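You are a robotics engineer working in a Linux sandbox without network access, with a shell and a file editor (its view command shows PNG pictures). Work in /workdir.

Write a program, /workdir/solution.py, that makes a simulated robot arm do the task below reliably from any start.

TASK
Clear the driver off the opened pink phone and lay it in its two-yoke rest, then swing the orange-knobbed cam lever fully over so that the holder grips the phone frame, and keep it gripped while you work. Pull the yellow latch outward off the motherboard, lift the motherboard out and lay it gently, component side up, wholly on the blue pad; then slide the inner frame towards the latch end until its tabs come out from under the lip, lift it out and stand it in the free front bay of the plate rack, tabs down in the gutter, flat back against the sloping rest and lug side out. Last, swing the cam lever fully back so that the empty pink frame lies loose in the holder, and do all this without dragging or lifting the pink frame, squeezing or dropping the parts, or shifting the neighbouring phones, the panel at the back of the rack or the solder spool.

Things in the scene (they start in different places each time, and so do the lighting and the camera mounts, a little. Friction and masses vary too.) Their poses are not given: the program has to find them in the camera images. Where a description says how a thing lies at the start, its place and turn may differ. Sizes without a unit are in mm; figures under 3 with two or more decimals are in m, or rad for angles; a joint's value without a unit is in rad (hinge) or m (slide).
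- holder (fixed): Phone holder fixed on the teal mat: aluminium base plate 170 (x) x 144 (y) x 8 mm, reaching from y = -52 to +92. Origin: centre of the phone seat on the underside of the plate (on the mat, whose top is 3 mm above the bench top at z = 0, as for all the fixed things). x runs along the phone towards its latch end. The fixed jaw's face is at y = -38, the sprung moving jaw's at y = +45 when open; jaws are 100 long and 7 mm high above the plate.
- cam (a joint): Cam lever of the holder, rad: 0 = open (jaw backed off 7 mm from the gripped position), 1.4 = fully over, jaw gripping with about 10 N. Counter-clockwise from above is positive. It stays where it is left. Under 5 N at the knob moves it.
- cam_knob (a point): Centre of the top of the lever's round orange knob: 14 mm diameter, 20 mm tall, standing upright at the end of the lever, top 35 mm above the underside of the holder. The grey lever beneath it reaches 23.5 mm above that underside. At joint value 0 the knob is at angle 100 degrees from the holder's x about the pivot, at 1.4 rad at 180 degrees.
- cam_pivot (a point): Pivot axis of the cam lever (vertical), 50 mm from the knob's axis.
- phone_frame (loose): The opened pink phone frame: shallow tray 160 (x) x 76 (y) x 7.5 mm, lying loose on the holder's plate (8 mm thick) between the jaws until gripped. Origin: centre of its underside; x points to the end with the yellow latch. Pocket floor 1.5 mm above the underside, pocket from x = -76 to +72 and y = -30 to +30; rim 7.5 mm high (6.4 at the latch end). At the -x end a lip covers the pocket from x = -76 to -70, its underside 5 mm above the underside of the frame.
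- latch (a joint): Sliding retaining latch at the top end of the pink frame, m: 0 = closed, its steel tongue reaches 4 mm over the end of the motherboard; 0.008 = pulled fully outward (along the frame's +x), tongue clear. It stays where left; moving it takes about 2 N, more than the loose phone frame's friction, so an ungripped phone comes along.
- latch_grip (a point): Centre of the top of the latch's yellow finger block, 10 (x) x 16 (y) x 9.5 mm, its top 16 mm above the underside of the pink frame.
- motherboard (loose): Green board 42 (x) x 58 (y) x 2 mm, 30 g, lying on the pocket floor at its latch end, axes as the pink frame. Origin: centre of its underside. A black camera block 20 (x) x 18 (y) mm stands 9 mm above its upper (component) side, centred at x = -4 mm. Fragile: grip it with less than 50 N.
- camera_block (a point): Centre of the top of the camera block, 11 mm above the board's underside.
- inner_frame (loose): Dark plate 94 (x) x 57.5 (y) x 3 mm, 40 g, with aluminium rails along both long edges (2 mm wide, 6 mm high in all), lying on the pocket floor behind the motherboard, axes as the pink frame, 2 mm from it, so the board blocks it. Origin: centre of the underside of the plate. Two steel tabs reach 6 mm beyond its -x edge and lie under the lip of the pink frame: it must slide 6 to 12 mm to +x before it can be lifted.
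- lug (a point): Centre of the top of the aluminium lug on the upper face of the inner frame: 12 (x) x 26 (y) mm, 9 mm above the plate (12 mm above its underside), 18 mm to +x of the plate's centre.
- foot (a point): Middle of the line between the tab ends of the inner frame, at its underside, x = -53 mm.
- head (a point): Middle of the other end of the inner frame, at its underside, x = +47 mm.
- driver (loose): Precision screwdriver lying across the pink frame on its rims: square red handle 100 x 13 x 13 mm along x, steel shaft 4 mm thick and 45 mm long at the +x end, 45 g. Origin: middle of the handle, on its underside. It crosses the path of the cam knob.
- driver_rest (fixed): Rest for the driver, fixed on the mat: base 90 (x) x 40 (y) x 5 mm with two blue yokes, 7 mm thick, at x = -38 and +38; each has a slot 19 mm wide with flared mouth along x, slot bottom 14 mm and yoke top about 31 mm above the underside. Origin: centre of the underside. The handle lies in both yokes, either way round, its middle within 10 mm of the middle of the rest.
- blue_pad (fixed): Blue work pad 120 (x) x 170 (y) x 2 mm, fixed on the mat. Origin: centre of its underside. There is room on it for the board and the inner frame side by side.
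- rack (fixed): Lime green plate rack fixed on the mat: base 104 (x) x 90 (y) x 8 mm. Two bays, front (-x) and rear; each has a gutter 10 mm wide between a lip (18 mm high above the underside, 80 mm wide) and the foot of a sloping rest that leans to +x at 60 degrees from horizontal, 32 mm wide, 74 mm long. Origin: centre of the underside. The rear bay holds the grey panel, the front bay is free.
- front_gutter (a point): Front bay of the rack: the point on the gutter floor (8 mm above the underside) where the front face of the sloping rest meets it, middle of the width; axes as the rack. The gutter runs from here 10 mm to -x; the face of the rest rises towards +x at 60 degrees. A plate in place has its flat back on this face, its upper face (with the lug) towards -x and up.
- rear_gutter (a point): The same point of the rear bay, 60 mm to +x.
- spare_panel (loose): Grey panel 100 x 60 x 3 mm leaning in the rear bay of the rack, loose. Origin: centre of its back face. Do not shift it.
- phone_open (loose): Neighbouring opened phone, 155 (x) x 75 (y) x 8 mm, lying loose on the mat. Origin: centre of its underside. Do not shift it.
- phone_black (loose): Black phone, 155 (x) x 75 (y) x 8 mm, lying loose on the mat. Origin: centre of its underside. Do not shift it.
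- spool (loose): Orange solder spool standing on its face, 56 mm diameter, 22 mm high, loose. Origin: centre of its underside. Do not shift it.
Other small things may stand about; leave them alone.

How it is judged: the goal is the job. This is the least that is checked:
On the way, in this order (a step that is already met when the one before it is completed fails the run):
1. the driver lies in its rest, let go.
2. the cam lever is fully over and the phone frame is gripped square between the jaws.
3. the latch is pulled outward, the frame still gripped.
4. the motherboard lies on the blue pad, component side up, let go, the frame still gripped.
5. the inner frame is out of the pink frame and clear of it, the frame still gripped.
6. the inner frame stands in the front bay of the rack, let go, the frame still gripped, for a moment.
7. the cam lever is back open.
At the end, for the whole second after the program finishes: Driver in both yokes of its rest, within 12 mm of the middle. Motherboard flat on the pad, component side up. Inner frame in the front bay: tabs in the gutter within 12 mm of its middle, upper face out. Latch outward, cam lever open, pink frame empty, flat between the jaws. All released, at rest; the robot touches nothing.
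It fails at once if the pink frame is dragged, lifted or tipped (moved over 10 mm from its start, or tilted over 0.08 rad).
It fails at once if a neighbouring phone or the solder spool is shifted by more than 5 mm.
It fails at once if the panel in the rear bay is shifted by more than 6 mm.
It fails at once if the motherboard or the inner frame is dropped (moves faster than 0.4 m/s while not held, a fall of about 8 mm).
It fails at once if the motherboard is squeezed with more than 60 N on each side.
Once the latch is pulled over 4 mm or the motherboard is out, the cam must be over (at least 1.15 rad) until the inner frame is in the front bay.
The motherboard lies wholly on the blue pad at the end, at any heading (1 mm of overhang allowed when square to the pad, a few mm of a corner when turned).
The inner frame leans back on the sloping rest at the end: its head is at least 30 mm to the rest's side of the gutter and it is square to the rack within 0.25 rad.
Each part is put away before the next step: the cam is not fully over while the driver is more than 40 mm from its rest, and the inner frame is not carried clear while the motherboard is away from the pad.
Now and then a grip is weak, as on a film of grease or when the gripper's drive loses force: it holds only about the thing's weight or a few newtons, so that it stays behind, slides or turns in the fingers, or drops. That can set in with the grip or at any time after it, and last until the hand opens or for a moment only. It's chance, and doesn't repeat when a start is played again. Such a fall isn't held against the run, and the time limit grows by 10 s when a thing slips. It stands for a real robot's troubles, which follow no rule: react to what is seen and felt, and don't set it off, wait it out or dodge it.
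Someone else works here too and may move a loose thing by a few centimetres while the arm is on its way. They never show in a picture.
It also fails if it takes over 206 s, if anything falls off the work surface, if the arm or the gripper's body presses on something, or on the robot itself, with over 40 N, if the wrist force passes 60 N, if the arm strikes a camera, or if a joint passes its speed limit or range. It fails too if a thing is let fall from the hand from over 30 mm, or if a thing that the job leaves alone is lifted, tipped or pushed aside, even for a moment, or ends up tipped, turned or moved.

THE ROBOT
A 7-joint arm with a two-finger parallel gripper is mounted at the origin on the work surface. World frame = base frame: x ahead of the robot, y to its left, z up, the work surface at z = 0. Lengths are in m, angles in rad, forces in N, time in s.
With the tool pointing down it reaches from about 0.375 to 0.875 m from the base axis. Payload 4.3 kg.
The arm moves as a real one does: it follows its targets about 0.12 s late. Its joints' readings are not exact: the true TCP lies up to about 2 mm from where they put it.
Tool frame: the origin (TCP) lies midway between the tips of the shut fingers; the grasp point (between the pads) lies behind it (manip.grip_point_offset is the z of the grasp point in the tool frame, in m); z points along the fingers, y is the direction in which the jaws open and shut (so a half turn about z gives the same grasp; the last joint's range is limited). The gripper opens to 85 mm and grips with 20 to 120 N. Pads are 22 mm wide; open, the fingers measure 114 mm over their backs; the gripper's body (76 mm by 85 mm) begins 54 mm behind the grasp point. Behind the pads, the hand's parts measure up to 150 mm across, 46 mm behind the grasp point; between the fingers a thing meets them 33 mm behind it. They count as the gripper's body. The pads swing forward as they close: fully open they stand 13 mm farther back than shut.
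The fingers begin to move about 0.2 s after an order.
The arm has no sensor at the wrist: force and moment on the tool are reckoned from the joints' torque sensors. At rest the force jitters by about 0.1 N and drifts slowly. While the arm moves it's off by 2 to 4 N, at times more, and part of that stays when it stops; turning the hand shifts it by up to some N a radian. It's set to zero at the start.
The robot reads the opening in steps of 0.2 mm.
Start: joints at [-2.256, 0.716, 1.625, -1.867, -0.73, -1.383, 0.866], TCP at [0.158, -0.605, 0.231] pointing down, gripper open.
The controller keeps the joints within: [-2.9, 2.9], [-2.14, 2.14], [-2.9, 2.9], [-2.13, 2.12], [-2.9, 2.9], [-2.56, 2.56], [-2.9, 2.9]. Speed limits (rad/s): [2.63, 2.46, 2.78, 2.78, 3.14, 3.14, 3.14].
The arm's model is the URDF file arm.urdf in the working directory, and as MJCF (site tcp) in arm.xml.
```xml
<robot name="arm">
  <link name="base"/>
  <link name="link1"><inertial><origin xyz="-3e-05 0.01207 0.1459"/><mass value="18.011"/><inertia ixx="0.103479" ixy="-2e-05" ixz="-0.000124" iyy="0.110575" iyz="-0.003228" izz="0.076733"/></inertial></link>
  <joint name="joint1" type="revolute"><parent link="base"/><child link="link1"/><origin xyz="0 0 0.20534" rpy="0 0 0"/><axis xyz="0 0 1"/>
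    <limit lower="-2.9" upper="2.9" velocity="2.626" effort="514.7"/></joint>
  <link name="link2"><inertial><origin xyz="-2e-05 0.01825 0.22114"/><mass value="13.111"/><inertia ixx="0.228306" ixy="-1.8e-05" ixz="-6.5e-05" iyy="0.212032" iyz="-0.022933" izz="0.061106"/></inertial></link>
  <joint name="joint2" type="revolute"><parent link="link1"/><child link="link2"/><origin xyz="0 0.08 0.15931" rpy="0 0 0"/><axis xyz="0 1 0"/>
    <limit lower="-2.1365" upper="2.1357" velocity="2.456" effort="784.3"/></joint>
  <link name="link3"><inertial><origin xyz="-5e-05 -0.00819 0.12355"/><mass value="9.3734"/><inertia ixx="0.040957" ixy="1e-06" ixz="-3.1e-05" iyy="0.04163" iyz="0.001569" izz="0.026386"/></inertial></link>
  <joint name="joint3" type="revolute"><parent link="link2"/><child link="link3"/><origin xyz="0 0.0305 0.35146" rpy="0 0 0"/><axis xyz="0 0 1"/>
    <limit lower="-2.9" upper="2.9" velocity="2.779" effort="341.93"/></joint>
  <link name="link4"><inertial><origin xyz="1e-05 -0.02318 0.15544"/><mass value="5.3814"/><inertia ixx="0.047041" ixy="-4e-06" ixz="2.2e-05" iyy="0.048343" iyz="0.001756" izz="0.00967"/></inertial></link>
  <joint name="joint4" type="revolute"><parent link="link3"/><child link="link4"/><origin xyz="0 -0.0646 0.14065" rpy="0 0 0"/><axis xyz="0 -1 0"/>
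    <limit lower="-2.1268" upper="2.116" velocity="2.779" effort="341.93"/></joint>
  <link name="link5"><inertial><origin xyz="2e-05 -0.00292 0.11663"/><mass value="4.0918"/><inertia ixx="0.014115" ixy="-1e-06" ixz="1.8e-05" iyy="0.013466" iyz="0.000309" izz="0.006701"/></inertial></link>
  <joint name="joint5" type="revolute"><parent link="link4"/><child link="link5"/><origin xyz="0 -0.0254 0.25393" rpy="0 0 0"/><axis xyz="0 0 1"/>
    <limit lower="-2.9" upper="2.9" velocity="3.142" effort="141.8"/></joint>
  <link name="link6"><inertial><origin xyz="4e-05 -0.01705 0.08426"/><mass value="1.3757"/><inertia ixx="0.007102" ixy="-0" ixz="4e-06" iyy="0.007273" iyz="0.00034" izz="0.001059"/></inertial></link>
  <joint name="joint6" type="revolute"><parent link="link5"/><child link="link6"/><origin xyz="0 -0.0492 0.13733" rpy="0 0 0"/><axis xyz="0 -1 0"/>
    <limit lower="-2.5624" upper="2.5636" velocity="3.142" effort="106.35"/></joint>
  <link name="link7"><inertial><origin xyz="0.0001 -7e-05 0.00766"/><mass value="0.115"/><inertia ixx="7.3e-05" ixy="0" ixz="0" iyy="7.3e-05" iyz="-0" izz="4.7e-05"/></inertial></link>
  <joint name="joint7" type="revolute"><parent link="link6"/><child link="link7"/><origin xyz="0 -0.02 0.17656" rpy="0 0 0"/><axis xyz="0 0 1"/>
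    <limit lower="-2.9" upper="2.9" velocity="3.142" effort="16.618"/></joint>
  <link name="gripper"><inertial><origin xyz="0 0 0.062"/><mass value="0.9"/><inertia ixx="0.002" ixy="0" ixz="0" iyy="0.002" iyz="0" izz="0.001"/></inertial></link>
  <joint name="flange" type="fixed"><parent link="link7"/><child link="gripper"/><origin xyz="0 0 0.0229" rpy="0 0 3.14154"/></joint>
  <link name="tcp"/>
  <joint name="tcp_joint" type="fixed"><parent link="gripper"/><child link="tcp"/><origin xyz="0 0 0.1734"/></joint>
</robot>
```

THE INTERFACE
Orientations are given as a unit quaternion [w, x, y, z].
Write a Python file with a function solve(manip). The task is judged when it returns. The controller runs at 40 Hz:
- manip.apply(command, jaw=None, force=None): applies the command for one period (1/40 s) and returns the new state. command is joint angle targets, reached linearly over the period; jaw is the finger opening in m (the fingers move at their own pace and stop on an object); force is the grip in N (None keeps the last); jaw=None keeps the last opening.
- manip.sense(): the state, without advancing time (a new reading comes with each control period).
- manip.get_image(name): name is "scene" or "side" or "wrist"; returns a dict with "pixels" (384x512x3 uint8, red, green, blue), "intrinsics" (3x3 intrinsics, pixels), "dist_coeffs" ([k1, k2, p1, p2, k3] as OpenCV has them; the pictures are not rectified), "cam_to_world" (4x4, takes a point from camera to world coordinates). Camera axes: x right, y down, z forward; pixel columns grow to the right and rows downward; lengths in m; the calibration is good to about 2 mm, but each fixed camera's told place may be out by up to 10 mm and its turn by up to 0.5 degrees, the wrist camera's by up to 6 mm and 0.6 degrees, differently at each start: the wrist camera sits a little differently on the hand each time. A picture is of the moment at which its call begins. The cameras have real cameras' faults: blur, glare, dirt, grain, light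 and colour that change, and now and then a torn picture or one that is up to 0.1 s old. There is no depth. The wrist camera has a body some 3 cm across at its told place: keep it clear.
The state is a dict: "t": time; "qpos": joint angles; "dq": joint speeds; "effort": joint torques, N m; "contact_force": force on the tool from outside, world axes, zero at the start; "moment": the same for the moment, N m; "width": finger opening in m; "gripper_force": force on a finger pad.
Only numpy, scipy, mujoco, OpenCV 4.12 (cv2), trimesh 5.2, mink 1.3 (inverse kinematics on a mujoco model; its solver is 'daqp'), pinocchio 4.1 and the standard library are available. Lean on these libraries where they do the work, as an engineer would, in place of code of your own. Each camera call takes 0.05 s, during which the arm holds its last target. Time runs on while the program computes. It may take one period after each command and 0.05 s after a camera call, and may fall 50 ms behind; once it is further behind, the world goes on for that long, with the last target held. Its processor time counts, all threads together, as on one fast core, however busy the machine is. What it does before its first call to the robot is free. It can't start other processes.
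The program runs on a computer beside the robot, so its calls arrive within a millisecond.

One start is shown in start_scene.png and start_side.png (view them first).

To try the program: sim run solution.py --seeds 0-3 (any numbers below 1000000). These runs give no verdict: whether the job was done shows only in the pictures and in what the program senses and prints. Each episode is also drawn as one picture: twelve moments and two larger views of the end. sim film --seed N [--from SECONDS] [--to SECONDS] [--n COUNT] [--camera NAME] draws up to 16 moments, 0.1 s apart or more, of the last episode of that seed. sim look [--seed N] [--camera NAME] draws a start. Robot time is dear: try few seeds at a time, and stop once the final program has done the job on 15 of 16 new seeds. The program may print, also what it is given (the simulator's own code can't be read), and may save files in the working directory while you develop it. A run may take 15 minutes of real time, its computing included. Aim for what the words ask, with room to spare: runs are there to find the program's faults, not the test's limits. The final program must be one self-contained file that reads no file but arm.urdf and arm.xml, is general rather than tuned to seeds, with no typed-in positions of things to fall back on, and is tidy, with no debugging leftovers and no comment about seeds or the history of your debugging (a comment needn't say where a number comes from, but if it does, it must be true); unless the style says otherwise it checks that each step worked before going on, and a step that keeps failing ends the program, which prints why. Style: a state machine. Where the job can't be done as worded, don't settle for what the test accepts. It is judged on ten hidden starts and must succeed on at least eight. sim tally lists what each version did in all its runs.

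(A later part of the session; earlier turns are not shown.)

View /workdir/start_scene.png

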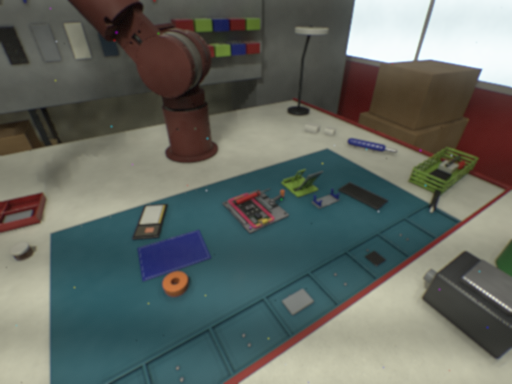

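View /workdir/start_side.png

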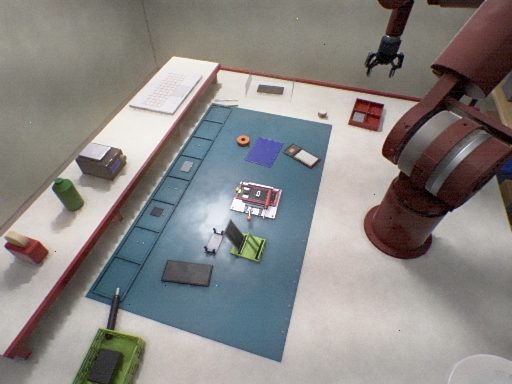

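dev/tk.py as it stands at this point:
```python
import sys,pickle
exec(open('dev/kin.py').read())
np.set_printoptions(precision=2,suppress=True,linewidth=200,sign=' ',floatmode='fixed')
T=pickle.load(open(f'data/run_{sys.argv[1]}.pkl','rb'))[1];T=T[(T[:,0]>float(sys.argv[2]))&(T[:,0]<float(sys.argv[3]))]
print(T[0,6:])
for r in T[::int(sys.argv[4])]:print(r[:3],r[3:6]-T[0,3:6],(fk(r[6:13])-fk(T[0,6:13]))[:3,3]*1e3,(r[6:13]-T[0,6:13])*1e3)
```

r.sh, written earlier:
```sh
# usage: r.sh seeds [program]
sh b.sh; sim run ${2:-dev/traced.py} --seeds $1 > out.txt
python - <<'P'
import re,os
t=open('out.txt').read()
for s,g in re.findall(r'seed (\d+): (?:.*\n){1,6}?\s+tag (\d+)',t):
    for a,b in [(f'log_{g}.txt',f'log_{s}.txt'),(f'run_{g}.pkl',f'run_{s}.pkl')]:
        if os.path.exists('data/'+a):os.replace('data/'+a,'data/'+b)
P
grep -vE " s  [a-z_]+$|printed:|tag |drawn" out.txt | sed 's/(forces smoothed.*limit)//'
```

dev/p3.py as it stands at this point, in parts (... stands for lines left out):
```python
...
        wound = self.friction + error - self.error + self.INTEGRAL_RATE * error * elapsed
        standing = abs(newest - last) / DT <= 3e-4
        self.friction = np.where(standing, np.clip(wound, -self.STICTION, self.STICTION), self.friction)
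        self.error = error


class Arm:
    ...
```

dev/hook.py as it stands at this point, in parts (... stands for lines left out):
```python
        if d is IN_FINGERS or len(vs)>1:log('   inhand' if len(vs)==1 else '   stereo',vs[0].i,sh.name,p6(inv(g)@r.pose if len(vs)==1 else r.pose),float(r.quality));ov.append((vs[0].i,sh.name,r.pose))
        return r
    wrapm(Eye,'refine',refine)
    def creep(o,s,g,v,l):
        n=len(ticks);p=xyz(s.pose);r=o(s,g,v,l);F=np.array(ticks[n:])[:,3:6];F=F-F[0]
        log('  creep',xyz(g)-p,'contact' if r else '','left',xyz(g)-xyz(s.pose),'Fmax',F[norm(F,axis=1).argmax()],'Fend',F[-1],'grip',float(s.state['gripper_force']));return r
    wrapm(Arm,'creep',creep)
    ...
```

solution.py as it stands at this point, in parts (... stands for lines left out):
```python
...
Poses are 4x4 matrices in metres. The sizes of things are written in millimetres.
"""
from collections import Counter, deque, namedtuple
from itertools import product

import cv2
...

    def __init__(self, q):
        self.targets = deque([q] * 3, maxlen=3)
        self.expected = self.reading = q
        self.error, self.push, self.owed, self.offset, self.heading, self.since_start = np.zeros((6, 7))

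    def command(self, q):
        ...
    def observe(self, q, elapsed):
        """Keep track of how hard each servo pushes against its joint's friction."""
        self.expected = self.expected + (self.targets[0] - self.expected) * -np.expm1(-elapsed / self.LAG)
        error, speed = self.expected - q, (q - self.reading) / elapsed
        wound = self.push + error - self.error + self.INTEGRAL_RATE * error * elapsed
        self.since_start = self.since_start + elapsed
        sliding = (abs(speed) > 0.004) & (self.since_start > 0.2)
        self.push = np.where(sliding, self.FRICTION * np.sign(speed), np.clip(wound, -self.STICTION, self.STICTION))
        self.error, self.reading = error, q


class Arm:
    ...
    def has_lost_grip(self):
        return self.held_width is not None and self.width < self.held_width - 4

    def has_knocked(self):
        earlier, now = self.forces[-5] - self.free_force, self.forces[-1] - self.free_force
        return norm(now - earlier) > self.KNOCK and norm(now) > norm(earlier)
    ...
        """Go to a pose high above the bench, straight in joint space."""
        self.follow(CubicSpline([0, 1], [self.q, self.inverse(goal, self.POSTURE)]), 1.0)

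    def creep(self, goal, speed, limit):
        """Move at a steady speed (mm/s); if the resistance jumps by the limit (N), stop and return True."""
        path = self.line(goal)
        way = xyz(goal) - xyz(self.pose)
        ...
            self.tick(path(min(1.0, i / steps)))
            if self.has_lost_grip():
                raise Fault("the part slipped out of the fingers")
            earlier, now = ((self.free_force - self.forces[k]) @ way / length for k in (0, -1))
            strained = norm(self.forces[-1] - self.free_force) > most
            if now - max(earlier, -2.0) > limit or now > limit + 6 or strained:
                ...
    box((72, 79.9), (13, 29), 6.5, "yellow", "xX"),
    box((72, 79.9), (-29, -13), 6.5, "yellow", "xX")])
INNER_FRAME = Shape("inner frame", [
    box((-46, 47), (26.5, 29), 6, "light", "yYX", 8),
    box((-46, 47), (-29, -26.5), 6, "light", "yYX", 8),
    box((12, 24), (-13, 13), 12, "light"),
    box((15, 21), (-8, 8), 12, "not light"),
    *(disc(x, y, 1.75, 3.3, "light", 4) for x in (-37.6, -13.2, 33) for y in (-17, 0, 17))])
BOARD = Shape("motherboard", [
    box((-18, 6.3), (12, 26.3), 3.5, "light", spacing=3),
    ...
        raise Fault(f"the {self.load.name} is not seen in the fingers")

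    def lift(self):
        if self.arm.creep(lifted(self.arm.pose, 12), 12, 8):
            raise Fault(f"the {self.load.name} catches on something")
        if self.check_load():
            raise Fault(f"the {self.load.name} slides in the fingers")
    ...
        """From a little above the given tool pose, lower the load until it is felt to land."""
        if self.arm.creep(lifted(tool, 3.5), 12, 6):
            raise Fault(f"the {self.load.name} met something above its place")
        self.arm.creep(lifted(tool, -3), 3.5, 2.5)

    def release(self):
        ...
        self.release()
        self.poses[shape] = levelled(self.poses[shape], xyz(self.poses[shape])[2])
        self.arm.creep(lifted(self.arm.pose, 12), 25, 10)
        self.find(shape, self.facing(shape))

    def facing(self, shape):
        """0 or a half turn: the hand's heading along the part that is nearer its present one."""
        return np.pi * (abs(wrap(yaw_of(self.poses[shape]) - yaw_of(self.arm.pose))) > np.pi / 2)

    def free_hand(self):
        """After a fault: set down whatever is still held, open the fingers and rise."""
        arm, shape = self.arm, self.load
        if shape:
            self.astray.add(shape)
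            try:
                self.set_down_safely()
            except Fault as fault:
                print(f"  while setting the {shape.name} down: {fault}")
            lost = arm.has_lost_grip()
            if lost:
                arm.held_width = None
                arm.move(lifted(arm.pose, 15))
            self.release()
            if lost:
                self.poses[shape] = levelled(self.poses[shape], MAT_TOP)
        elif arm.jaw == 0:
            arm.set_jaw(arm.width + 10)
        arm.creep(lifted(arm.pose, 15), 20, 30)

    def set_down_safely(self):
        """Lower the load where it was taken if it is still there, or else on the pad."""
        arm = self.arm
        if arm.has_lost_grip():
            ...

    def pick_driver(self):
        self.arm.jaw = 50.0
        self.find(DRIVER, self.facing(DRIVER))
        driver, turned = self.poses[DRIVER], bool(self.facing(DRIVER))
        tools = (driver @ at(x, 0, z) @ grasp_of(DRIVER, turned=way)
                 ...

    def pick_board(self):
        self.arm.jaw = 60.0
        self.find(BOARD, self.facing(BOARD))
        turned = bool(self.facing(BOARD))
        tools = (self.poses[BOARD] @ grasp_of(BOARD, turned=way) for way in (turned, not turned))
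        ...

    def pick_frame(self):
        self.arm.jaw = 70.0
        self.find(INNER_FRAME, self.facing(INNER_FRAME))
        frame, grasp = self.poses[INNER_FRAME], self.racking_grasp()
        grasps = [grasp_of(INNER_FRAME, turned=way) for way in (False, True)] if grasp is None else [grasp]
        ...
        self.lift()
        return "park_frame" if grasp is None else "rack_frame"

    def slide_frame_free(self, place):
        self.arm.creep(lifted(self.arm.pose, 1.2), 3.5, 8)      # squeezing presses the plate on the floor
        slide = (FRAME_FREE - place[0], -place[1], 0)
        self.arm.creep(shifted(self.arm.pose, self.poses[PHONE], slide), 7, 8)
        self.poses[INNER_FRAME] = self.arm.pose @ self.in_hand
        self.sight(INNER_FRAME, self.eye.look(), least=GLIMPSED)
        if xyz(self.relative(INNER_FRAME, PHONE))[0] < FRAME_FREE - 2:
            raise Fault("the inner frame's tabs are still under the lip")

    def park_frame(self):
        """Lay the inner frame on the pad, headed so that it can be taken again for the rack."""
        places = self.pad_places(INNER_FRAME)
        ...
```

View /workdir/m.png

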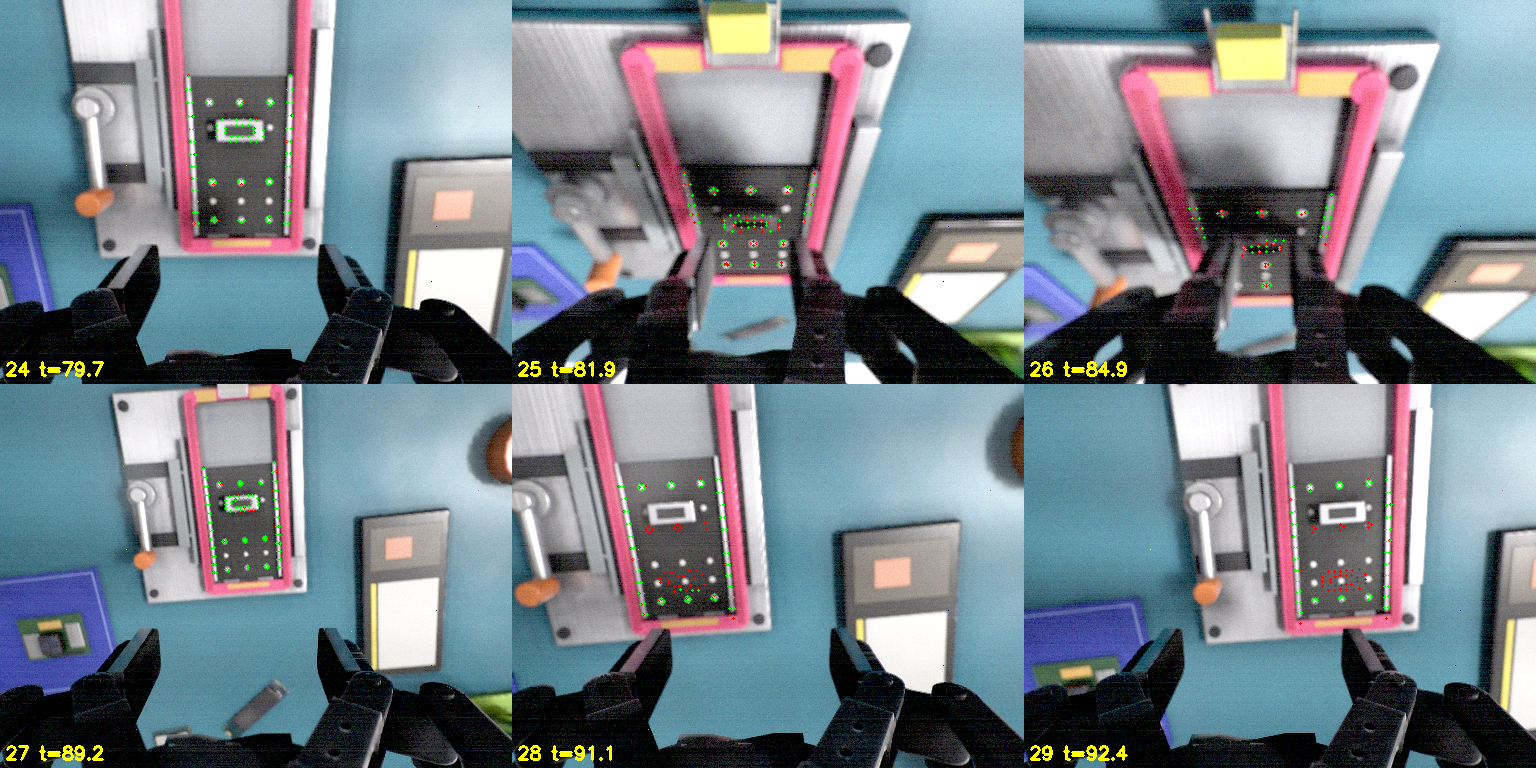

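```bash
cd /workdir; python dev/tk.py 30 83.0 84.8 2;  python dev/tk.py 1 82.2 83.6 3; python dev/tk.py 12 97.8 101.2 6 | cut -c1-50;python dev/tk.py 30 108.8 112.2 6 | cut -c1-50
```

```text
[ 0.09  1.30 -0.03 -0.70  0.03 -1.73  0.00]
[ 83.02  34.92   0.00] [ 0.00  0.00  0.00] [ 0.00  0.00  0.00] [ 0.00  0.00  0.00  0.00  0.00  0.00  0.00]
[ 83.07  34.92   0.00] [-0.24 -0.50 -0.14] [-0.08 -0.01 -0.65] [-0.01  0.82  0.01 -0.00  0.00  0.65  0.01]
[ 83.12  34.92   0.00] [-0.65 -0.65  0.41] [-0.15 -0.01 -1.29] [-0.00  1.63  0.00  0.00  0.02  1.31  0.00]
[ 83.17  34.92   0.00] [-0.72 -0.21  0.37] [-0.23 -0.02 -1.85] [ 0.01  2.35  0.01 -0.01  0.01  1.86  0.01]
[ 83.22  34.92   0.00] [-0.55 -0.17  0.39] [-0.27 -0.04 -2.17] [-0.00  2.76  0.01 -0.01 -0.00  2.19 -0.02]
[ 83.27  34.92   0.00] [-0.65  0.02  0.39] [-0.31 -0.03 -2.31] [ 0.01  2.95 -0.00 -0.02  0.02  2.29 -0.00]
[ 83.32  34.92   0.00] [-0.59  0.09  0.50] [-0.30 -0.05 -2.34] [-0.02  2.98  0.00 -0.02  0.00  2.34  0.00]
[ 83.37  34.92   0.00] [-0.80  0.02  0.57] [-0.29 -0.04 -2.34] [-0.00  2.99  0.00 -0.01  0.02  2.37 -0.00]
[ 83.42  34.92   0.00] [-0.91  0.18  0.50] [-0.27 -0.05 -2.35] [ 0.01  2.99 -0.02  0.00 -0.01  2.41 -0.02]
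[ 83.47  32.59   0.00] [-0.85  0.16  0.58] [-0.27 -0.03 -2.35] [ 0.01  2.99 -0.01  0.01  0.01  2.40  0.01]
[ 83.52  25.41   7.10] [ 0.11  0.77  4.20] [-0.28 -0.02 -2.34] [ 0.02  2.99  0.01  0.01  0.02  2.37  0.00]
[ 83.57  23.86  38.92] [  2.35   1.29  14.74] [-0.27 -0.05 -2.30] [-0.00  2.95 -0.01  0.02 -0.01  2.32 -0.00]
[ 83.62  23.86  38.79] [  1.64   1.28  13.83] [-0.26 -0.05 -2.28] [ 0.01  2.93 -0.04  0.04 -0.00  2.31  0.02]
[ 83.67  23.86  38.78] [  1.49   1.21  13.66] [-0.27 -0.05 -2.29] [-0.00  2.94 -0.03  0.03 -0.01  2.32  0.01]
[ 83.72  23.86  38.78] [  1.52   1.41  13.62] [-0.26 -0.05 -2.28] [ 0.02  2.92 -0.03  0.04 -0.02  2.31  0.01]
[ 83.77  23.86  38.78] [  1.55   1.27  13.71] [-0.26 -0.05 -2.28] [-0.00  2.92 -0.03  0.05  0.01  2.31  0.00]
[ 83.82  23.86  38.78] [  1.51   1.44  13.59] [-0.26 -0.04 -2.28] [ 0.01  2.92 -0.02  0.04  0.00  2.31  0.02]
[ 83.87  23.86  38.78] [  1.52   1.23  13.64] [-0.27 -0.05 -2.29] [ 0.01  2.93 -0.02  0.02 -0.01  2.33 -0.01]
[ 83.92  23.86  38.78] [  1.54   1.38  13.59] [-0.26 -0.04 -2.28] [ 0.01  2.92 -0.01  0.04 -0.00  2.31  0.01]
[ 83.97  23.86  38.78] [  1.47   1.31  13.58] [-0.26 -0.05 -2.29] [ 0.01  2.93 -0.03  0.03 -0.02  2.32 -0.00]
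[ 84.02  23.86  38.78] [  1.57   1.42  13.66] [-0.27 -0.04 -2.28] [ 0.02  2.92 -0.02  0.03 -0.01  2.30  0.00]
[ 84.07  23.86  38.78] [  1.57   1.39  13.74] [-0.26 -0.04 -2.28] [ 0.02  2.91 -0.02  0.04  0.00  2.31  0.01]
[ 84.12  23.86  38.78] [  1.63   1.42  13.70] [-0.27 -0.04 -2.29] [ 0.01  2.92 -0.02  0.02  0.00  2.32 -0.01]
[ 84.17  23.86  38.78] [  1.57   1.31  13.72] [-0.26 -0.05 -2.28] [ 0.01  2.92 -0.03  0.04 -0.01  2.32  0.02]
[ 84.22  23.86  38.78] [  1.52   1.29  13.63] [-0.27 -0.03 -2.29] [ 0.02  2.93 -0.03  0.03  0.01  2.31  0.01]
[ 84.27  23.86  38.78] [  1.61   1.28  13.66] [-0.27 -0.05 -2.29] [ 0.00  2.92 -0.01  0.02 -0.01  2.32 -0.01]
[ 84.32  23.86  38.78] [  1.47   1.37  13.80] [-0.27 -0.05 -2.29] [ 0.01  2.93 -0.02  0.02 -0.01  2.31 -0.01]
[ 84.37  23.86  39.51] [-7.16  0.73 24.79] [-0.10 -0.05 -2.39] [ 0.00  3.42 -0.05  0.93 -0.02  2.02  0.01]
[ 84.42  24.06  41.14] [-11.21   2.05  42.15] [ 0.34 -0.09 -2.61] [ 0.01  4.44 -0.23  2.90 -0.03  1.54  0.01]
[ 84.47  24.06  41.30] [-8.40  6.36 40.76] [ 0.36 -0.19 -2.60] [ 0.07  4.48 -0.52  2.93 -0.01  1.62 -0.01]
[ 84.52  24.06  40.95] [-1.18 -1.54 34.45] [ 0.26 -0.08 -2.54] [ 0.49  4.28 -0.75  2.46 -0.07  1.79  0.03]
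[ 84.57  24.06  40.13] [-1.57 -7.41 27.09] [ 0.24  0.03 -2.46] [ 0.94  4.18 -1.07  2.31 -0.10  1.83  0.03]
[ 84.62  24.06  39.86] [-1.52 -5.13 24.82] [ 0.26 -0.00 -2.43] [ 1.08  4.18 -1.33  2.32 -0.08  1.90  0.03]
[ 84.67  24.06  39.84] [-1.66 -3.65 24.31] [ 0.25 -0.03 -2.43] [ 1.08  4.19 -1.41  2.32 -0.05  1.89  0.01]
[ 84.72  24.06  39.83] [-1.65 -3.66 24.30] [ 0.27 -0.04 -2.42] [ 1.09  4.18 -1.43  2.33 -0.07  1.90  0.01]
[ 84.77  24.06  39.83] [-1.60 -3.68 24.33] [ 0.25 -0.01 -2.43] [ 1.11  4.19 -1.39  2.31 -0.06  1.89  0.01]
[ 0.11  1.21 -0.18 -1.08  0.01 -1.54 -0.25]
[ 82.21  25.41   7.07] [ 0.00  0.00  0.00] [ 0.00  0.00  0.00] [ 0.00  0.00  0.00  0.00  0.00  0.00  0.00]
[ 82.28  23.86  38.78] [-1.87 -1.34  8.06] [ 0.06  0.00  0.06] [ 0.01 -0.03 -0.05  0.14  0.03 -0.11 -0.01]
[ 82.36  23.86  38.79] [-1.97 -1.18  8.26] [ 0.06  0.01  0.06] [ 0.01 -0.02 -0.03  0.16  0.02 -0.13 -0.03]
[ 82.43  23.86  38.78] [-1.96 -1.20  8.26] [ 0.08  0.01  0.07] [ 0.02 -0.05 -0.03  0.17  0.00 -0.12  0.01]
[ 82.51  23.86  38.79] [-2.04 -1.21  8.20] [ 0.07  0.00  0.05] [ 0.01 -0.02 -0.02  0.17  0.00 -0.11 -0.01]
[ 82.58  23.86  38.82] [ 1.11 -2.06  4.60] [ 0.01  0.02  0.11] [ 0.01 -0.04 -0.01  0.18  0.03 -0.33 -0.01]
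[ 82.66  23.86  38.97] [-0.42 -2.32  2.29] [ 0.03  0.01  0.14] [ 0.01 -0.10 -0.02  0.16  0.00 -0.32 -0.02]
[ 82.73  23.86  38.97] [-0.24 -2.29  2.22] [ 0.04  0.00  0.15] [-0.01 -0.12 -0.02  0.18 -0.00 -0.32 -0.01]
[ 82.81  23.86  38.97] [-0.31 -2.33  2.24] [ 0.04  0.00  0.14] [-0.00 -0.09 -0.03  0.18  0.01 -0.31  0.01]
[ 82.88  23.86  38.98] [-0.32 -2.33  2.26] [ 0.04  0.01  0.14] [ 0.00 -0.12 -0.02  0.17  0.02 -0.31 -0.02]
[ 82.96  23.86  38.98] [-0.27 -2.28  2.34] [ 0.05  0.02  0.14] [ 0.01 -0.10 -0.02  0.19  0.01 -0.31 -0.01]
[ 83.03  23.86  39.06] [-2.75 -2.46  1.93] [ 0.17  0.03  0.14] [-0.03 -0.08 -0.02  0.45  0.08 -0.35 -0.02]
[ 83.11  23.86  39.21] [-1.50 -2.27  3.70] [ 1.89  0.61  0.09] [-0.65 -0.04 -0.01  3.98  2.26 -0.36 -0.00]
[ 83.18  23.86  39.11] [-0.06 -2.30 -1.49] [ 3.68  0.71  0.11] [-1.26  0.24  0.01  7.66  3.06 -0.47 -0.02]
[ 83.26  23.86  39.19] [ 1.35 -1.98 -4.07] [ 3.95  0.69  0.23] [-1.37  0.49 -0.00  8.76  3.05 -1.27 -0.02]
[ 83.33  23.86  39.19] [ 0.17 -2.46 -4.72] [ 3.13  0.74  0.55] [-1.38  1.00  0.01  8.89  3.06 -3.74 -0.02]
[ 83.41  23.86  39.20] [-0.03 -2.08 -5.29] [ 2.60  0.81  0.73] [-1.37  1.89 -0.01  9.80  3.06 -6.22 -0.02]
[ 83.48  23.86  39.22] [-0.09 -2.40 -5.48] [ 2.92  0.88  0.70] [-1.38  2.97  0.00 11.95  3.05 -7.89 -0.01]
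[ 83.56  23.86  39.23] [-0.21 -1.95 -5.78] [ 3.53  0.97  0.68] [-1.38  4.09  0.00 14.66  3.05 -9.54 -0.01]
[ 0.08  1.30 -0.02 -0.68  0.12 -1.74  0.16]
[ 97.81  34.92   0.00] [ 0.00  0.00  0.00] [ 0.00 
[ 97.96  34.92   0.00] [ 0.11  0.01  0.18] [ 0.03 
[ 98.11  23.67  38.66] [ 3.70 -0.07 13.09] [ 0.04 
[ 98.26  23.67  40.29] [ 1.41  0.45 -0.43] [ 0.05 
[ 98.41  25.80   1.89] [ 0.21  0.47  0.36] [ 0.00 
[ 98.56  25.80   1.84] [ 0.31  0.31  0.62] [-0.49 
[ 98.71  25.80   1.61] [ 0.32  0.47  0.67] [-0.52 
[ 98.86  25.80   1.57] [ 0.40  0.45  0.51] [-0.44 
[ 99.01  25.80   1.42] [-0.19  0.68  0.59] [ 0.63 
[ 99.16  25.80   1.79] [-0.12  1.23  1.24] [ 2.04 
[ 99.31  25.80   1.93] [-0.30  1.23  0.83] [ 2.69 
[ 99.46  25.80   1.91] [ 0.17  2.13  0.62] [ 3.83 
[ 99.61  25.80   1.87] [-0.07  1.63  0.28] [ 4.99 
[ 99.76  25.80   1.88] [-0.19  1.44  0.25] [ 5.95 
[ 99.91  25.80   1.74] [-0.20  0.73  0.75] [ 7.01 
[ 100.06   25.80    1.74] [-0.66 -0.07  0.91] [ 8.
[ 100.21   25.80    1.76] [-0.57 -0.42  0.85] [ 8.
[ 100.41   25.80    1.73] [-0.62 -0.36  0.68] [ 8.
[ 100.56   25.80    1.63] [-0.21 -0.24  0.17] [ 8.
[ 100.71   25.80    0.98] [ 0.01  0.15  0.87] [ 8.
[ 100.86   17.46    0.66] [-0.19  0.57  2.15] [ 8.
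[ 101.01    0.00    0.00] [-0.46  1.06  0.94] [ 8.
[ 101.16    0.00    0.00] [ 0.38  0.91  0.66] [ 8.
[ 0.09  1.30 -0.03 -0.71  0.03 -1.72  0.00]
[ 108.83   23.86   38.65] [ 0.00  0.00  0.00] [ 0.
[ 108.97   23.86   38.66] [-0.08  0.01  0.04] [-0.
[ 109.12   23.67   38.98] [-3.49 -0.69 -7.03] [ 0.
[ 109.28   23.67   38.98] [-3.30 -0.74 -7.02] [ 0.
[ 109.42   23.67   39.32] [ -2.63  -0.88 -12.10] [
[ 109.58   25.80    4.15] [ -2.52  -0.72 -11.80] [
[ 109.72   25.80    4.61] [ -1.49   0.11 -12.07] [
[ 109.88   25.80    4.35] [ -1.31  -0.33 -13.10] [
[ 110.03   25.80    4.30] [ -1.00  -1.09 -13.07] [
[ 110.17   25.80    4.29] [ -0.47  -1.07 -12.79] [
[ 110.33   25.80    4.29] [ -0.02  -0.83 -13.78] [
[ 110.47   25.80    4.29] [ -0.06  -1.34 -13.98] [
[ 110.62   25.80    4.28] [  0.52  -1.19 -13.80] [
[ 110.83   25.80    4.28] [  0.48  -1.40 -13.50] [
[ 110.97   25.80    4.28] [  0.49  -1.07 -13.81] [
[ 111.12   25.80    4.21] [  0.47  -0.92 -13.42] [
[ 111.28   25.80    4.40] [  0.67  -0.86 -12.16] [
[ 111.42   25.80    4.80] [  0.58  -0.92 -12.45] [
[ 111.58   25.80    4.35] [  0.33  -1.08 -12.45] [
[ 111.72   26.00    5.90] [ 0.24 -0.61 -6.57] [ 7.
[ 111.88   26.00    3.61] [-0.42 -1.20 -7.53] [ 7.
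[ 112.03   26.00    3.59] [-0.53 -1.39 -7.60] [ 7.
[ 112.17   26.00    4.03] [-0.47 -1.26 -7.48] [ 7.
```

```bash
cd /workdir; python - <<'E'
exec(open('dev/ed.py').read())
edit(A,("        self.expected = self.reading = q\n","        self.readings = deque([q] * 5, maxlen=5)\n        self.expected = q\n"),
("        error, speed = self.expected - q, (q - self.reading) / elapsed\n","        self.readings.append(q)\n        error, speed = self.expected - q, np.median(np.diff(self.readings, axis=0), axis=0) / DT\n"),
("(abs(speed) > 0.004) & (self.since_start > 0.2)","(speed * self.heading > 0.004) & (self.since_start > 0.25)"),("        self.error, self.reading = error, q\n","        self.error = error\n"),
("    def has_knocked(",'''    def has_weak_grip(self):
        return self.state["gripper_force"] < 0.4 * self.grip_force

    def has_knocked('''),
("def creep(self, goal, speed, limit):\n        \"\"\"Move at a steady speed (mm/s); if the resistance jumps by the limit (N), stop and return True.\"\"\"","def creep(self, goal, speed, limit, firm=False):\n        \"\"\"Move at a steady speed (mm/s); if the resistance jumps by the limit (N), stop and return True.\n\n        A move that needs a firm grip is given up as soon as the fingers lose their force.\n        \"\"\""),
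("            earlier, now = ((self.free","            if firm and self.has_weak_grip():\n                raise Fault(\"the grip has gone weak\")\n            earlier, now = ((self.free"))
edit(V,('''    box((-46, 47), (26.5, 29), 6, "light", "yYX", 8),
    box((-46, 47), (-29, -26.5), 6, "light", "yYX", 8),
''','''    box((-46, 47), (26.5, 29), (4.5, 6), "light", "yY", 8),
    box((-46, 47), (-29, -26.5), (4.5, 6), "light", "yY", 8),
    box((-47, 47), (-25, 25), (0, 3), "not light", "X", 3),
'''),('''for x in (-37.6, -13.2, 33) for y in (-17, 0, 17))])''','''for x in (-37.6, -25.4, -13.2, 33) for y in (-17, 0, 17))],
    tolerance=1.8)'''))
edit(J,("lifted(self.arm.pose, 12), 12, 8):\n            raise Fault(f\"the {self.load.name} catches","lifted(self.arm.pose, 12), 12, 8, firm=True):\n            raise Fault(f\"the {self.load.name} catches"),
("self.arm.creep(lifted(tool, -3), 3.5, 2.5)","self.arm.creep(lifted(tool, -3), 2.0 if self.load is BOARD else 3.5, 2.5)"))
between(J,"    def slide_frame_free(","    def park_frame",'''    def slide_frame_free(self, place):
        arm, phone = self.arm, self.poses[PHONE]
        arm.creep(lifted(arm.pose, 1.2), 3.5, 8, firm=True)     # squeezing presses the plate on the floor
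        arm.creep(shifted(arm.pose, phone, (FRAME_FREE - place[0], -place[1], 0)), 6, 8, firm=True)
        self.check_load()
        if xyz(inv(phone) @ arm.pose @ self.in_hand)[0] < FRAME_FREE - 2:
            raise Fault("the inner frame's tabs are still under the lip")

''')
between(J,"    def find(","    def take(",'''    def find(self, shape):
        """Update a loose part's pose, wherever it has got to."""
        last = self.poses[shape]
        sighting = self.eye.search_near(shape, self.look_at(last, yaw=self.facing(shape)), last)
        if sighting.quality > 0.75 and shape not in self.astray:
            self.poses[shape] = sighting.pose
            return
        for rough in chain([sighting], self.hunt(shape)):
            if rough.quality > SEEN and self.measure_closely(shape, rough.pose):
                self.astray.discard(shape)
                return
        raise Fault(f"the {shape.name} cannot be found right side up")

    def hunt(self, shape):
        """Rough sightings from higher up, at and around the place where a part was last."""
        last = self.poses[shape]
        self.arm.jaw = 85.0
        for dx, dy in ((0, 0), (0, 110), (0, -110), (90, 0), (-70, 0)):
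            place = at(*xyz(last)[:2] + (dx, dy), MAT_TOP)
            if self.arm.reaches(lifted(place, 150) @ DOWN):
                view = self.look_at(place, 150)
                sightings = [self.eye.search_area(shape, view, xyz(lifted(place, z)), (110, 150)) for z in (1, 13)]
                sightings.append(self.eye.search_near(shape, view, last, LYING_ANYHOW))
                yield max(sightings, key=lambda s: s.quality)

    def measure_closely(self, shape, guess):
        """Get a part's height and tilt as well, from two sides. False if it is not there after all."""
        doubt = LYING_ANYHOW * [1, 1, 1, shape is not DRIVER, 1, 1]
        views = [self.look_at(at(*xyz(guess)), 70, aside=aside) for aside in (-45, 45)]
        starts = [self.eye.search_near(shape, view, pose, doubt).pose
                  for view in views for pose in (guess, guess @ HALF_TURN)]
        pose, quality = max((self.eye.refine(shape, views, start, doubt, (7, 4, 3, 2)) for start in starts),
                            key=lambda s: s.quality)
        if quality > 0.68:
            self.poses[shape] = levelled(pose, xyz(pose)[2]) if tilt_of(pose) < 0.035 else pose
        return quality > 0.68

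''')
edit(J,("self.find(shape, self.facing(shape))","self.find(shape)"),("self.find(DRIVER, self.facing(DRIVER))","self.find(DRIVER)"),("self.find(BOARD, self.facing(BOARD))","self.find(BOARD)"),("self.find(INNER_FRAME, self.facing(INNER_FRAME))","self.find(INNER_FRAME)"))
edit(A,("import product","import chain, product"))
between(J,"    def free_hand(","    def set_down_safely",'''    def free_hand(self):
        """After a fault: set down whatever is still held, open the fingers and rise."""
        arm, shape = self.arm, self.load
        if shape:
            taken_from = self.poses[shape]
            has_left = xyz(arm.pose @ self.in_hand)[2] > xyz(taken_from)[2] + 3
            try:
                self.set_down_safely()
            except Fault as fault:
                print(f"          while setting the {shape.name} down: {fault}")
            if arm.has_lost_grip():
                self.poses[shape] = levelled(arm.pose @ self.in_hand, xyz(taken_from)[2])
                self.load = arm.held_width = None
            else:
                self.release()
            if has_left or norm(xyz(self.poses[shape]) - xyz(taken_from)) > 15:
                self.astray.add(shape)
        elif arm.jaw == 0 and arm.width > 2:
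            arm.set_jaw(arm.width + 10)
        arm.creep(lifted(arm.pose, 15), 20, 15)

''')
E
sed -i 's/wrapm(Arm,.creep.,creep)/wrapm(Arm,"creep",creep)/; s/def creep(o,s,g,v,l):/def creep(o,s,g,v,l,**k):/; s/r=o(s,g,v,l);/r=o(s,g,v,l,**k);/' dev/hook.py
cat > s.sh <<'E'
for s in $*; do echo "== $s"; grep -E "RES r|RES l|FAULT|inhand.*inner|< (cam|latch)" data/log_$s.txt | cut -c1-150;  sed -n '/> pick_frame/,/> rack_frame/p' data/log_$s.txt | grep -E "creep|grip" | sed -E 's/left \[[^]]*\]//'; done
E
sh r.sh 12,30,6,24; sh s.sh 12 30 6 24
```

```text
seed 12: ran (122.87 s, 3.12 s of it while the program computed)
  peaks : {'wrist_N': 48.57, 'joint_speed': 0.69}
      90.3 s  pick_frame failed: the inner frame's tabs are still under the lip
      99.6 s  pick_frame failed: the inner frame's tabs are still under the lip
     108.6 s  pick_frame failed: the inner frame's tabs are still under the lip
     117.8 s  pick_frame failed: the inner frame slides in the fingers
    Giving up: pick_frame failed 4 times, last because the inner frame slides in the fingers.
seed 30: ran (118.77 s, 3.25 s of it while the program computed)
  peaks : {'wrist_N': 45.94, 'joint_speed': 0.69}
      85.8 s  pick_frame failed: the inner frame's tabs are still under the lip
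      95.1 s  pick_frame failed: the inner frame's tabs are still under the lip
     104.2 s  pick_frame failed: the inner frame's tabs are still under the lip
     113.6 s  pick_frame failed: the inner frame slides in the fingers
    Giving up: pick_frame failed 4 times, last because the inner frame slides in the fingers.
seed 6: ran (137.08 s, 2.83 s of it while the program computed)
  peaks : {'wrist_N': 44.27, 'joint_speed': 0.69}
      84.3 s  pick_frame failed: the inner frame's tabs are still under the lip
      93.8 s  pick_frame failed: the inner frame's tabs are still under the lip
     102.8 s  pick_frame failed: the inner frame's tabs are still under the lip
    The job is done.
seed 24: ran (145.8 s, 3.55 s of it while the program computed)
  peaks : {'wrist_N': 34.17, 'joint_speed': 0.69}
      43.0 s  rest_driver failed: the driver met something above its place
     121.4 s  pick_frame failed: the inner frame's tabs are still under the lip
     129.6 s  pick_frame failed: the grip has gone weak
     137.3 s  pick_frame failed: the inner frame has been moved
     143.5 s  pick_frame failed: the inner frame has been moved
    Giving up: pick_frame failed 4 times, last because the inner frame has been moved.
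4 run
== 12
  42.3 RES rest_driver [ 0.43 -0.09  0.21  0.    0.    0.  ]
  45.4 < cam_angle 0.051
  55.0 < cam_angle 1.385
  57.8 < latch_travel 0.032
  67.2 < latch_travel 8.077
  82.7 RES lay_board [  0.41 -32.25   1.9    0.     0.     0.  ]
  90.3    inhand 26 inner frame [-0.32 -0.03  0.79 -0.   -0.02 -0.  ] 0.731
  90.3 FAULT pick_frame the inner frame's tabs are still under the lip
  99.6    inhand 29 inner frame [ 0.    0.06 -0.04  0.   -0.03  0.  ] 0.715
  99.6 FAULT pick_frame the inner frame's tabs are still under the lip
 108.7    inhand 32 inner frame [ 0.05  0.12 -0.94  0.   -0.03  0.  ] 0.727
 108.7 FAULT pick_frame the inner frame's tabs are still under the lip
 117.9    inhand 35 inner frame [ 0.68 -0.22 -1.4   0.   -0.04  0.  ] 0.474
 118.0    inhand 35 inner frame [ 0.77 -0.13 -0.28  0.   -0.05  0.  ] 0.62
 118.0    inhand 35 inner frame [-3.28 -0.05 -2.45  0.   -0.05  0.  ] 0.647
 118.0    inhand 35 inner frame [-6.15  0.15 -0.09  0.01  0.04  0.  ] 0.516
 118.0 FAULT pick_frame the inner frame slides in the fingers
  88.5   creep [  0.   0. -14.]   Fmax [ 0.28 -0.79  1.07] Fend [ 0.03 -0.19  0.66] grip 0.0
  89.0   grip 23.862 force 38.848 peak 38.855 dF [-2.63 -0.44 10.3 ]
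  89.5   creep [0.  0.  1.2]   Fmax [ 3.8   0.01 -2.96] Fend [ 3.71  0.08 -2.9 ] grip 38.847
  90.0   creep [ 8.74 -0.99  0.  ] contact  Fmax [-10.81  -1.14  21.81] Fend [ 3.54 -5.98 10.52] grip 40.626
  90.7   creep [  0.     0.   -20.58] contact  Fmax [ 0.09 -0.48  0.4 ] Fend [ 0.15 -0.37  0.41] grip 40.393
  92.0   creep [ 0.  0. 15.]   Fmax [ 0.96 -0.22  1.54] Fend [0.85 0.12 0.89] grip 0.0
  98.0   creep [  0.   0. -14.]   Fmax [-1.38 -1.11 -2.5 ] Fend [-0.53 -1.7  -1.58] grip 0.0
  98.5   grip 23.474 force 38.655 peak 38.776 dF [ 3.49  1.64 12.07]
  99.0   creep [0.  0.  1.2]   Fmax [-2.08 -0.23 -4.32] Fend [-2.04 -0.24 -4.24] grip 38.833
  99.5   creep [ 5.11 -1.99  0.  ] contact  Fmax [-6.2  12.07 42.25] Fend [ 3.29  9.03 25.47] grip 42.016
 100.0   creep [  0.     0.   -21.15] contact  Fmax [-3.8  -0.72 -1.7 ] Fend [-3.8  -0.72 -1.7 ] grip 41.771
 101.3   creep [ 0.  0. 15.]   Fmax [-0.75  1.12 -1.12] Fend [-0.21  0.24 -0.72] grip 0.0
 107.0   creep [  0.   0. -14.]   Fmax [ 0.08  1.49 -2.25] Fend [ 0.94  1.15 -0.76] grip 0.0
 107.5   grip 23.086 force 38.635 peak 38.649 dF [ 3.47  0.48 11.89]
 108.0   creep [0.  0.  1.2]   Fmax [-2.12 -0.41 -4.48] Fend [-1.99 -0.38 -4.4 ] grip 38.835
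 108.5   creep [ 5.1  -1.54  0.  ] contact  Fmax [-5.82 13.02 41.61] Fend [ 4.87  7.81 26.45] grip 42.88
 109.0   creep [  0.     0.   -22.13] contact  Fmax [-0.13 -0.22 -0.22] Fend [-0.06 -0.17 -0.15] grip 42.88
 110.3   creep [ 0.  0. 15.]   Fmax [ 0.84 -1.16 -1.37] Fend [ 0.08 -0.37 -0.96] grip 0.0
 116.0   creep [  0.   0. -14.]   Fmax [-2.4   0.79  0.99] Fend [-1.65  0.57  1.06] grip 0.0
 116.5   grip 22.504 force 38.666 peak 39.783 dF [ 3.33 -0.01 10.55]
 117.7   creep [ 0.  0. 12.]   Fmax [ -3.58  -1.36 -12.96] Fend [ -2.57  -2.11 -12.33] grip 39.24
 120.3   creep [  0.     0.   -33.85] contact  Fmax [15.33  2.1   9.04] Fend [-1.03  1.83  1.16] grip 39.655
 121.6   creep [ 0.  0. 15.]   Fmax [ 1.64 -0.27 -2.64] Fend [ 0.09 -0.38 -1.85] grip 0.0
== 30
  40.0 RES rest_driver [ 0.02  0.22 -0.18  0.    0.    0.  ]
  42.1 < cam_angle 0.076
  51.7 < cam_angle 1.381
  54.4 < latch_travel 0.052
  63.9 < latch_travel 8.086
  79.0 RES lay_board [  0.31 -32.25   1.64  -0.     0.     0.  ]
  85.9    inhand 26 inner frame [-0.02  0.16  0.5  -0.   -0.03 -0.  ] 0.715
  85.9 FAULT pick_frame the inner frame's tabs are still under the lip
  95.1    inhand 29 inner frame [ 0.53  0.26  0.16 -0.   -0.02 -0.  ] 0.615
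  95.1 FAULT pick_frame the inner frame's tabs are still under the lip
 104.3    inhand 32 inner frame [-1.68  0.15 -0.36  0.    0.    0.  ] 0.693
 104.3 FAULT pick_frame the inner frame's tabs are still under the lip
 113.7    inhand 35 inner frame [ 1.15 -0.03 -1.66  0.   -0.08  0.  ] 0.436
 113.7    inhand 35 inner frame [-0.69 -0.06  0.13  0.01  0.    0.  ] 0.527
 113.7    inhand 35 inner frame [-1.76  0.15 -1.05  0.   -0.02  0.  ] 0.45
 113.7    inhand 35 inner frame [-3.03  0.48  0.03  0.    0.01  0.  ] 0.345
 113.7 FAULT pick_frame the inner frame slides in the fingers
  84.3   creep [  0.   0. -14.]   Fmax [-1.65  0.67  1.6 ] Fend [-0.55  0.22  0.84] grip 0.0
  84.8   grip 23.862 force 38.785 peak 38.927 dF [ 2.34  0.47 12.77]
  85.3   creep [0.  0.  1.2]   Fmax [-2.64 -0.63 -5.53] Fend [-2.72 -0.7  -5.27] grip 38.87
  85.7   creep [8.27 0.61 0.  ] contact  Fmax [ 1.47  4.95 40.29] Fend [ 8.59  1.2  24.66] grip 41.545
  86.3   creep [  0.     0.   -20.25] contact  Fmax [0.09 0.15 0.15] Fend [ 0.03 -0.05  0.01] grip 41.543
  87.5   creep [ 0.  0. 15.]   Fmax [ 0.73  0.38 -2.61] Fend [ 0.93 -0.04 -1.32] grip 0.0
  93.5   creep [  0.   0. -14.]   Fmax [ 1.06 -0.93  1.58] Fend [ 1.3  -0.3   0.87] grip 0.0
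  94.0   grip 23.668 force 38.665 peak 38.897 dF [ 2.47  0.6  12.06]
  94.5   creep [0.  0.  1.2]   Fmax [-2.02 -0.41 -3.88] Fend [-2.03 -0.46 -3.84] grip 38.839
  94.9   creep [8.31 0.52 0.  ] contact  Fmax [-7.92  6.23 36.46] Fend [ 2.13  5.7  22.88] grip 41.529
  95.5   creep [  0.     0.   -21.33] contact  Fmax [ 2.27 -2.16 -3.93] Fend [ 2.43 -1.89 -3.8 ] grip 41.133
  96.8   creep [ 0.  0. 15.]   Fmax [-1.15  0.46 -1.71] Fend [-1.08  0.83 -1.57] grip 0.0
 102.6   creep [  0.   0. -14.]   Fmax [0.84 0.98 0.52] Fend [0.37 0.51 0.52] grip 0.0
 103.1   grip 23.28 force 38.686 peak 38.695 dF [ 2.73  0.76 11.15]
 103.6   creep [0.  0.  1.2]   Fmax [-1.16 -0.07 -2.37] Fend [-1.12 -0.13 -2.27] grip 38.784
 104.1   creep [8.24 0.59 0.  ] contact  Fmax [-5.52  9.53 38.32] Fend [ 5.06  4.61 23.9 ] grip 42.403
 104.7   creep [  0.     0.   -22.33] contact  Fmax [-4.19 -0.21 -3.05] Fend [-2.36 -0.14 -4.15] grip 41.773
 106.0   creep [ 0.  0. 15.]   Fmax [ 1.83  0.01 -1.61] Fend [ 0.76 -1.34 -0.04] grip 0.0
 111.8   creep [  0.   0. -14.]   Fmax [-2.5  -1.09  0.35] Fend [-2.5  -1.09  0.35] grip 0.0
 112.3   grip 22.698 force 38.714 peak 39.686 dF [ 2.03  0.09 10.4 ]
 113.5   creep [ 0.  0. 12.]   Fmax [ -0.9    0.16 -13.03] Fend [ -1.27   0.47 -12.16] grip 39.157
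 116.2   creep [  0.     0.   -34.07] contact  Fmax [ 0.93  0.87 10.19] Fend [-1.77  0.41  4.38] grip 41.584
 117.5   creep [ 0.  0. 15.]   Fmax [ 0.18 -0.73  1.28] Fend [ 0.24 -0.86 -0.14] grip 0.0
== 6
  39.8 RES rest_driver [0.18 0.28 0.13 0.   0.   0.  ]
  41.6 < cam_angle 0.034
  51.1 < cam_angle 1.385
  53.7 < latch_travel -0.021
  62.9 < latch_travel 7.951
  77.9 RES lay_board [ 0.1  32.16  1.71  0.    0.    0.  ]
  84.4    inhand 26 inner frame [-0.9  -0.14  1.83  0.    0.02  0.  ] 0.648
  84.4 FAULT pick_frame the inner frame's tabs are still under the lip
  93.9    inhand 29 inner frame [-1.33 -0.24  0.66 -0.    0.   -0.  ] 0.677
  93.9 FAULT pick_frame the inner frame's tabs are still under the lip
 102.8    inhand 32 inner frame [-0.93 -0.21 -0.38 -0.   -0.   -0.  ] 0.682
 102.8 FAULT pick_frame the inner frame's tabs are still under the lip
 112.5    inhand 35 inner frame [ 1.43 -0.16 -1.26  0.01  0.    0.01] 0.565
 112.6    inhand 35 inner frame [ 2.8  -0.32  1.02  0.01 -0.01  0.01] 0.57
 112.6    inhand 35 inner frame [-1.4   0.08 -0.99  0.01 -0.02  0.  ] 0.57
 112.6    inhand 35 inner frame [-2.93 -0.05 -1.51  0.    0.02  0.  ] 0.43
 115.7    inhand 36 inner frame [-0.23 -0.11 -0.92  0.    0.05  0.  ] 0.687
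 122.7 RES rack_frame [ 2.51  0.27  1.03  0.   -0.    0.  ]
 124.6 < cam_angle 1.385
 134.4 < cam_angle -0.012
  82.7   creep [  0.   0. -14.]   Fmax [-1.38 -1.26  0.03] Fend [ 0.11  0.45 -0.04] grip 0.0
  83.2   grip 23.862 force 38.648 peak 38.772 dF [ 3.05  0.73 12.11]
  83.7   creep [0.  0.  1.2]   Fmax [-0.71 -0.45 -4.07] Fend [-0.67 -0.65 -4.04] grip 38.785
  84.2   creep [ 8.78 -1.    0.  ] contact  Fmax [ -5.82 -12.29  32.05] Fend [-0.19 -9.3  22.53] grip 40.841
  84.8   creep [  0.     0.   -21.38] contact  Fmax [ 3.58  2.63 -9.32] Fend [ 3.49  2.65 -9.12] grip 40.123
  86.0   creep [ 0.  0. 15.]   Fmax [-2.18 -0.56  1.93] Fend [-2.43 -0.02  1.54] grip 0.0
  92.2   creep [  0.   0. -14.]   Fmax [ 0.82 -1.01 -0.57] Fend [ 0.7  -0.49 -0.52] grip 0.0
  92.7   grip 23.668 force 38.586 peak 38.718 dF [ 5.39 -7.77 12.49]
  93.2   creep [0.  0.  1.2]   Fmax [-3.07  2.37 -5.81] Fend [-3.07  2.23 -5.68] grip 38.855
  93.7   creep [ 8.62 -1.6   0.  ] contact  Fmax [  0.14 -10.54  35.9 ] Fend [ -0.6  -12.54  28.08] grip 42.163
  94.2   creep [  0.     0.   -22.57] contact  Fmax [  5.87  13.13 -11.84] Fend [  5.72  12.93 -11.87] grip 41.054
  95.5   creep [ 0.  0. 15.]   Fmax [-0.94 -0.83 -0.6 ] Fend [-0.29 -0.41 -0.01] grip 0.0
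 101.2   creep [  0.   0. -14.]   Fmax [-1.12 -0.97  0.02] Fend [-0.28  0.13 -0.54] grip 0.0
 101.7   grip 23.086 force 38.637 peak 38.648 dF [ 5.34 -7.99 10.19]
 102.2   creep [0.  0.  1.2]   Fmax [-0.96  0.85 -1.65] Fend [-1.    0.79 -1.55] grip 38.723
 102.6   creep [ 8.38 -1.68  0.  ] contact  Fmax [-12.93   1.11  27.62] Fend [ 1.97 -6.9  22.34] grip 42.776
 103.2   creep [  0.    0.  -23.7] contact  Fmax [ 1.28  5.38 -4.57] Fend [ 1.25  5.39 -4.41] grip 42.117
 104.5   creep [ 0.  0. 15.]   Fmax [-1.69 -0.35  0.45] Fend [0.22 0.42 0.55] grip 0.0
 110.7   creep [  0.   0. -14.]   Fmax [-1.2   1.96  0.8 ] Fend [-0.78  1.94 -0.08] grip 0.0
 111.2   grip 22.116 force 38.685 peak 40.832 dF [ 5.1  -8.3   8.81]
 112.3   creep [ 0.  0. 12.]   Fmax [ -7.02  -2.84 -13.75] Fend [ -5.14   1.86 -10.47] grip 41.784
== 24
  43.0 FAULT rest_driver the driver met something above its place
  73.0 RES rest_driver [ 0.2  -0.24  3.18  0.    0.    0.  ]
  76.7 < cam_angle 0.017
  86.5 < cam_angle 1.358
  89.1 < latch_travel 0.325
  98.6 < latch_travel 8.465
 114.1 RES lay_board [-0.25 31.76  1.85  3.14  0.    0.  ]
 121.4    inhand 35 inner frame [-0.6   0.12  0.52  0.   -0.03  0.  ] 0.688
 121.4 FAULT pick_frame the inner frame's tabs are still under the lip
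 129.6 FAULT pick_frame the grip has gone weak
 137.3 FAULT pick_frame the inner frame has been moved
 143.6 FAULT pick_frame the inner frame has been moved
 119.8   creep [  0.   0. -14.]   Fmax [-0.89  2.79  0.77] Fend [-1.38  1.77  0.96] grip 0.0
 120.3   grip 24.056 force 38.742 peak 38.888 dF [ 2.95  0.21 13.35]
 120.8   creep [0.  0.  1.2]   Fmax [-3.15 -0.54 -6.52] Fend [-3.15 -0.54 -6.52] grip 38.912
 121.2   creep [8.01 0.3  0.  ] contact  Fmax [-9.61  1.88 28.69] Fend [-1.35 -1.34 15.32] grip 40.514
 121.8   creep [  0.     0.   -20.81] contact  Fmax [ 4.47 -0.19 -3.87] Fend [ 4.37 -0.15 -3.93] grip 40.28
 123.1   creep [ 0.  0. 15.]   Fmax [ 1.52 -1.23 -0.25] Fend [ 0.85 -0.39 -1.08] grip 0.0
 129.0   creep [  0.   0. -14.]   Fmax [-0.53  1.52 -0.63] Fend [0.59 0.69 0.02] grip 0.0
 129.5   grip 23.668 force 41.195 peak 41.195 dF [-0.32 -0.06 -0.64]
 129.6 FAULT pick_frame the grip has gone weak
 130.8   creep [  0.     0.   -20.83] contact  Fmax [-0.62  0.51  7.96] Fend [-1.04  0.05  2.9 ] grip 2.2
 132.1   creep [ 0.  0. 15.]   Fmax [-2.36  0.51 -1.47] Fend [-0.06 -0.01 -0.08] grip 0.0
 138.3   creep [ 0.  0. 15.]   Fmax [-0.27  1.91 -0.05] Fend [0.06 1.24 0.48] grip 0.0
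 144.5   creep [ 0.  0. 15.]   Fmax [-1.33  1.37 -0.13] Fend [-1.33  1.37 -0.13] grip 0.0
```

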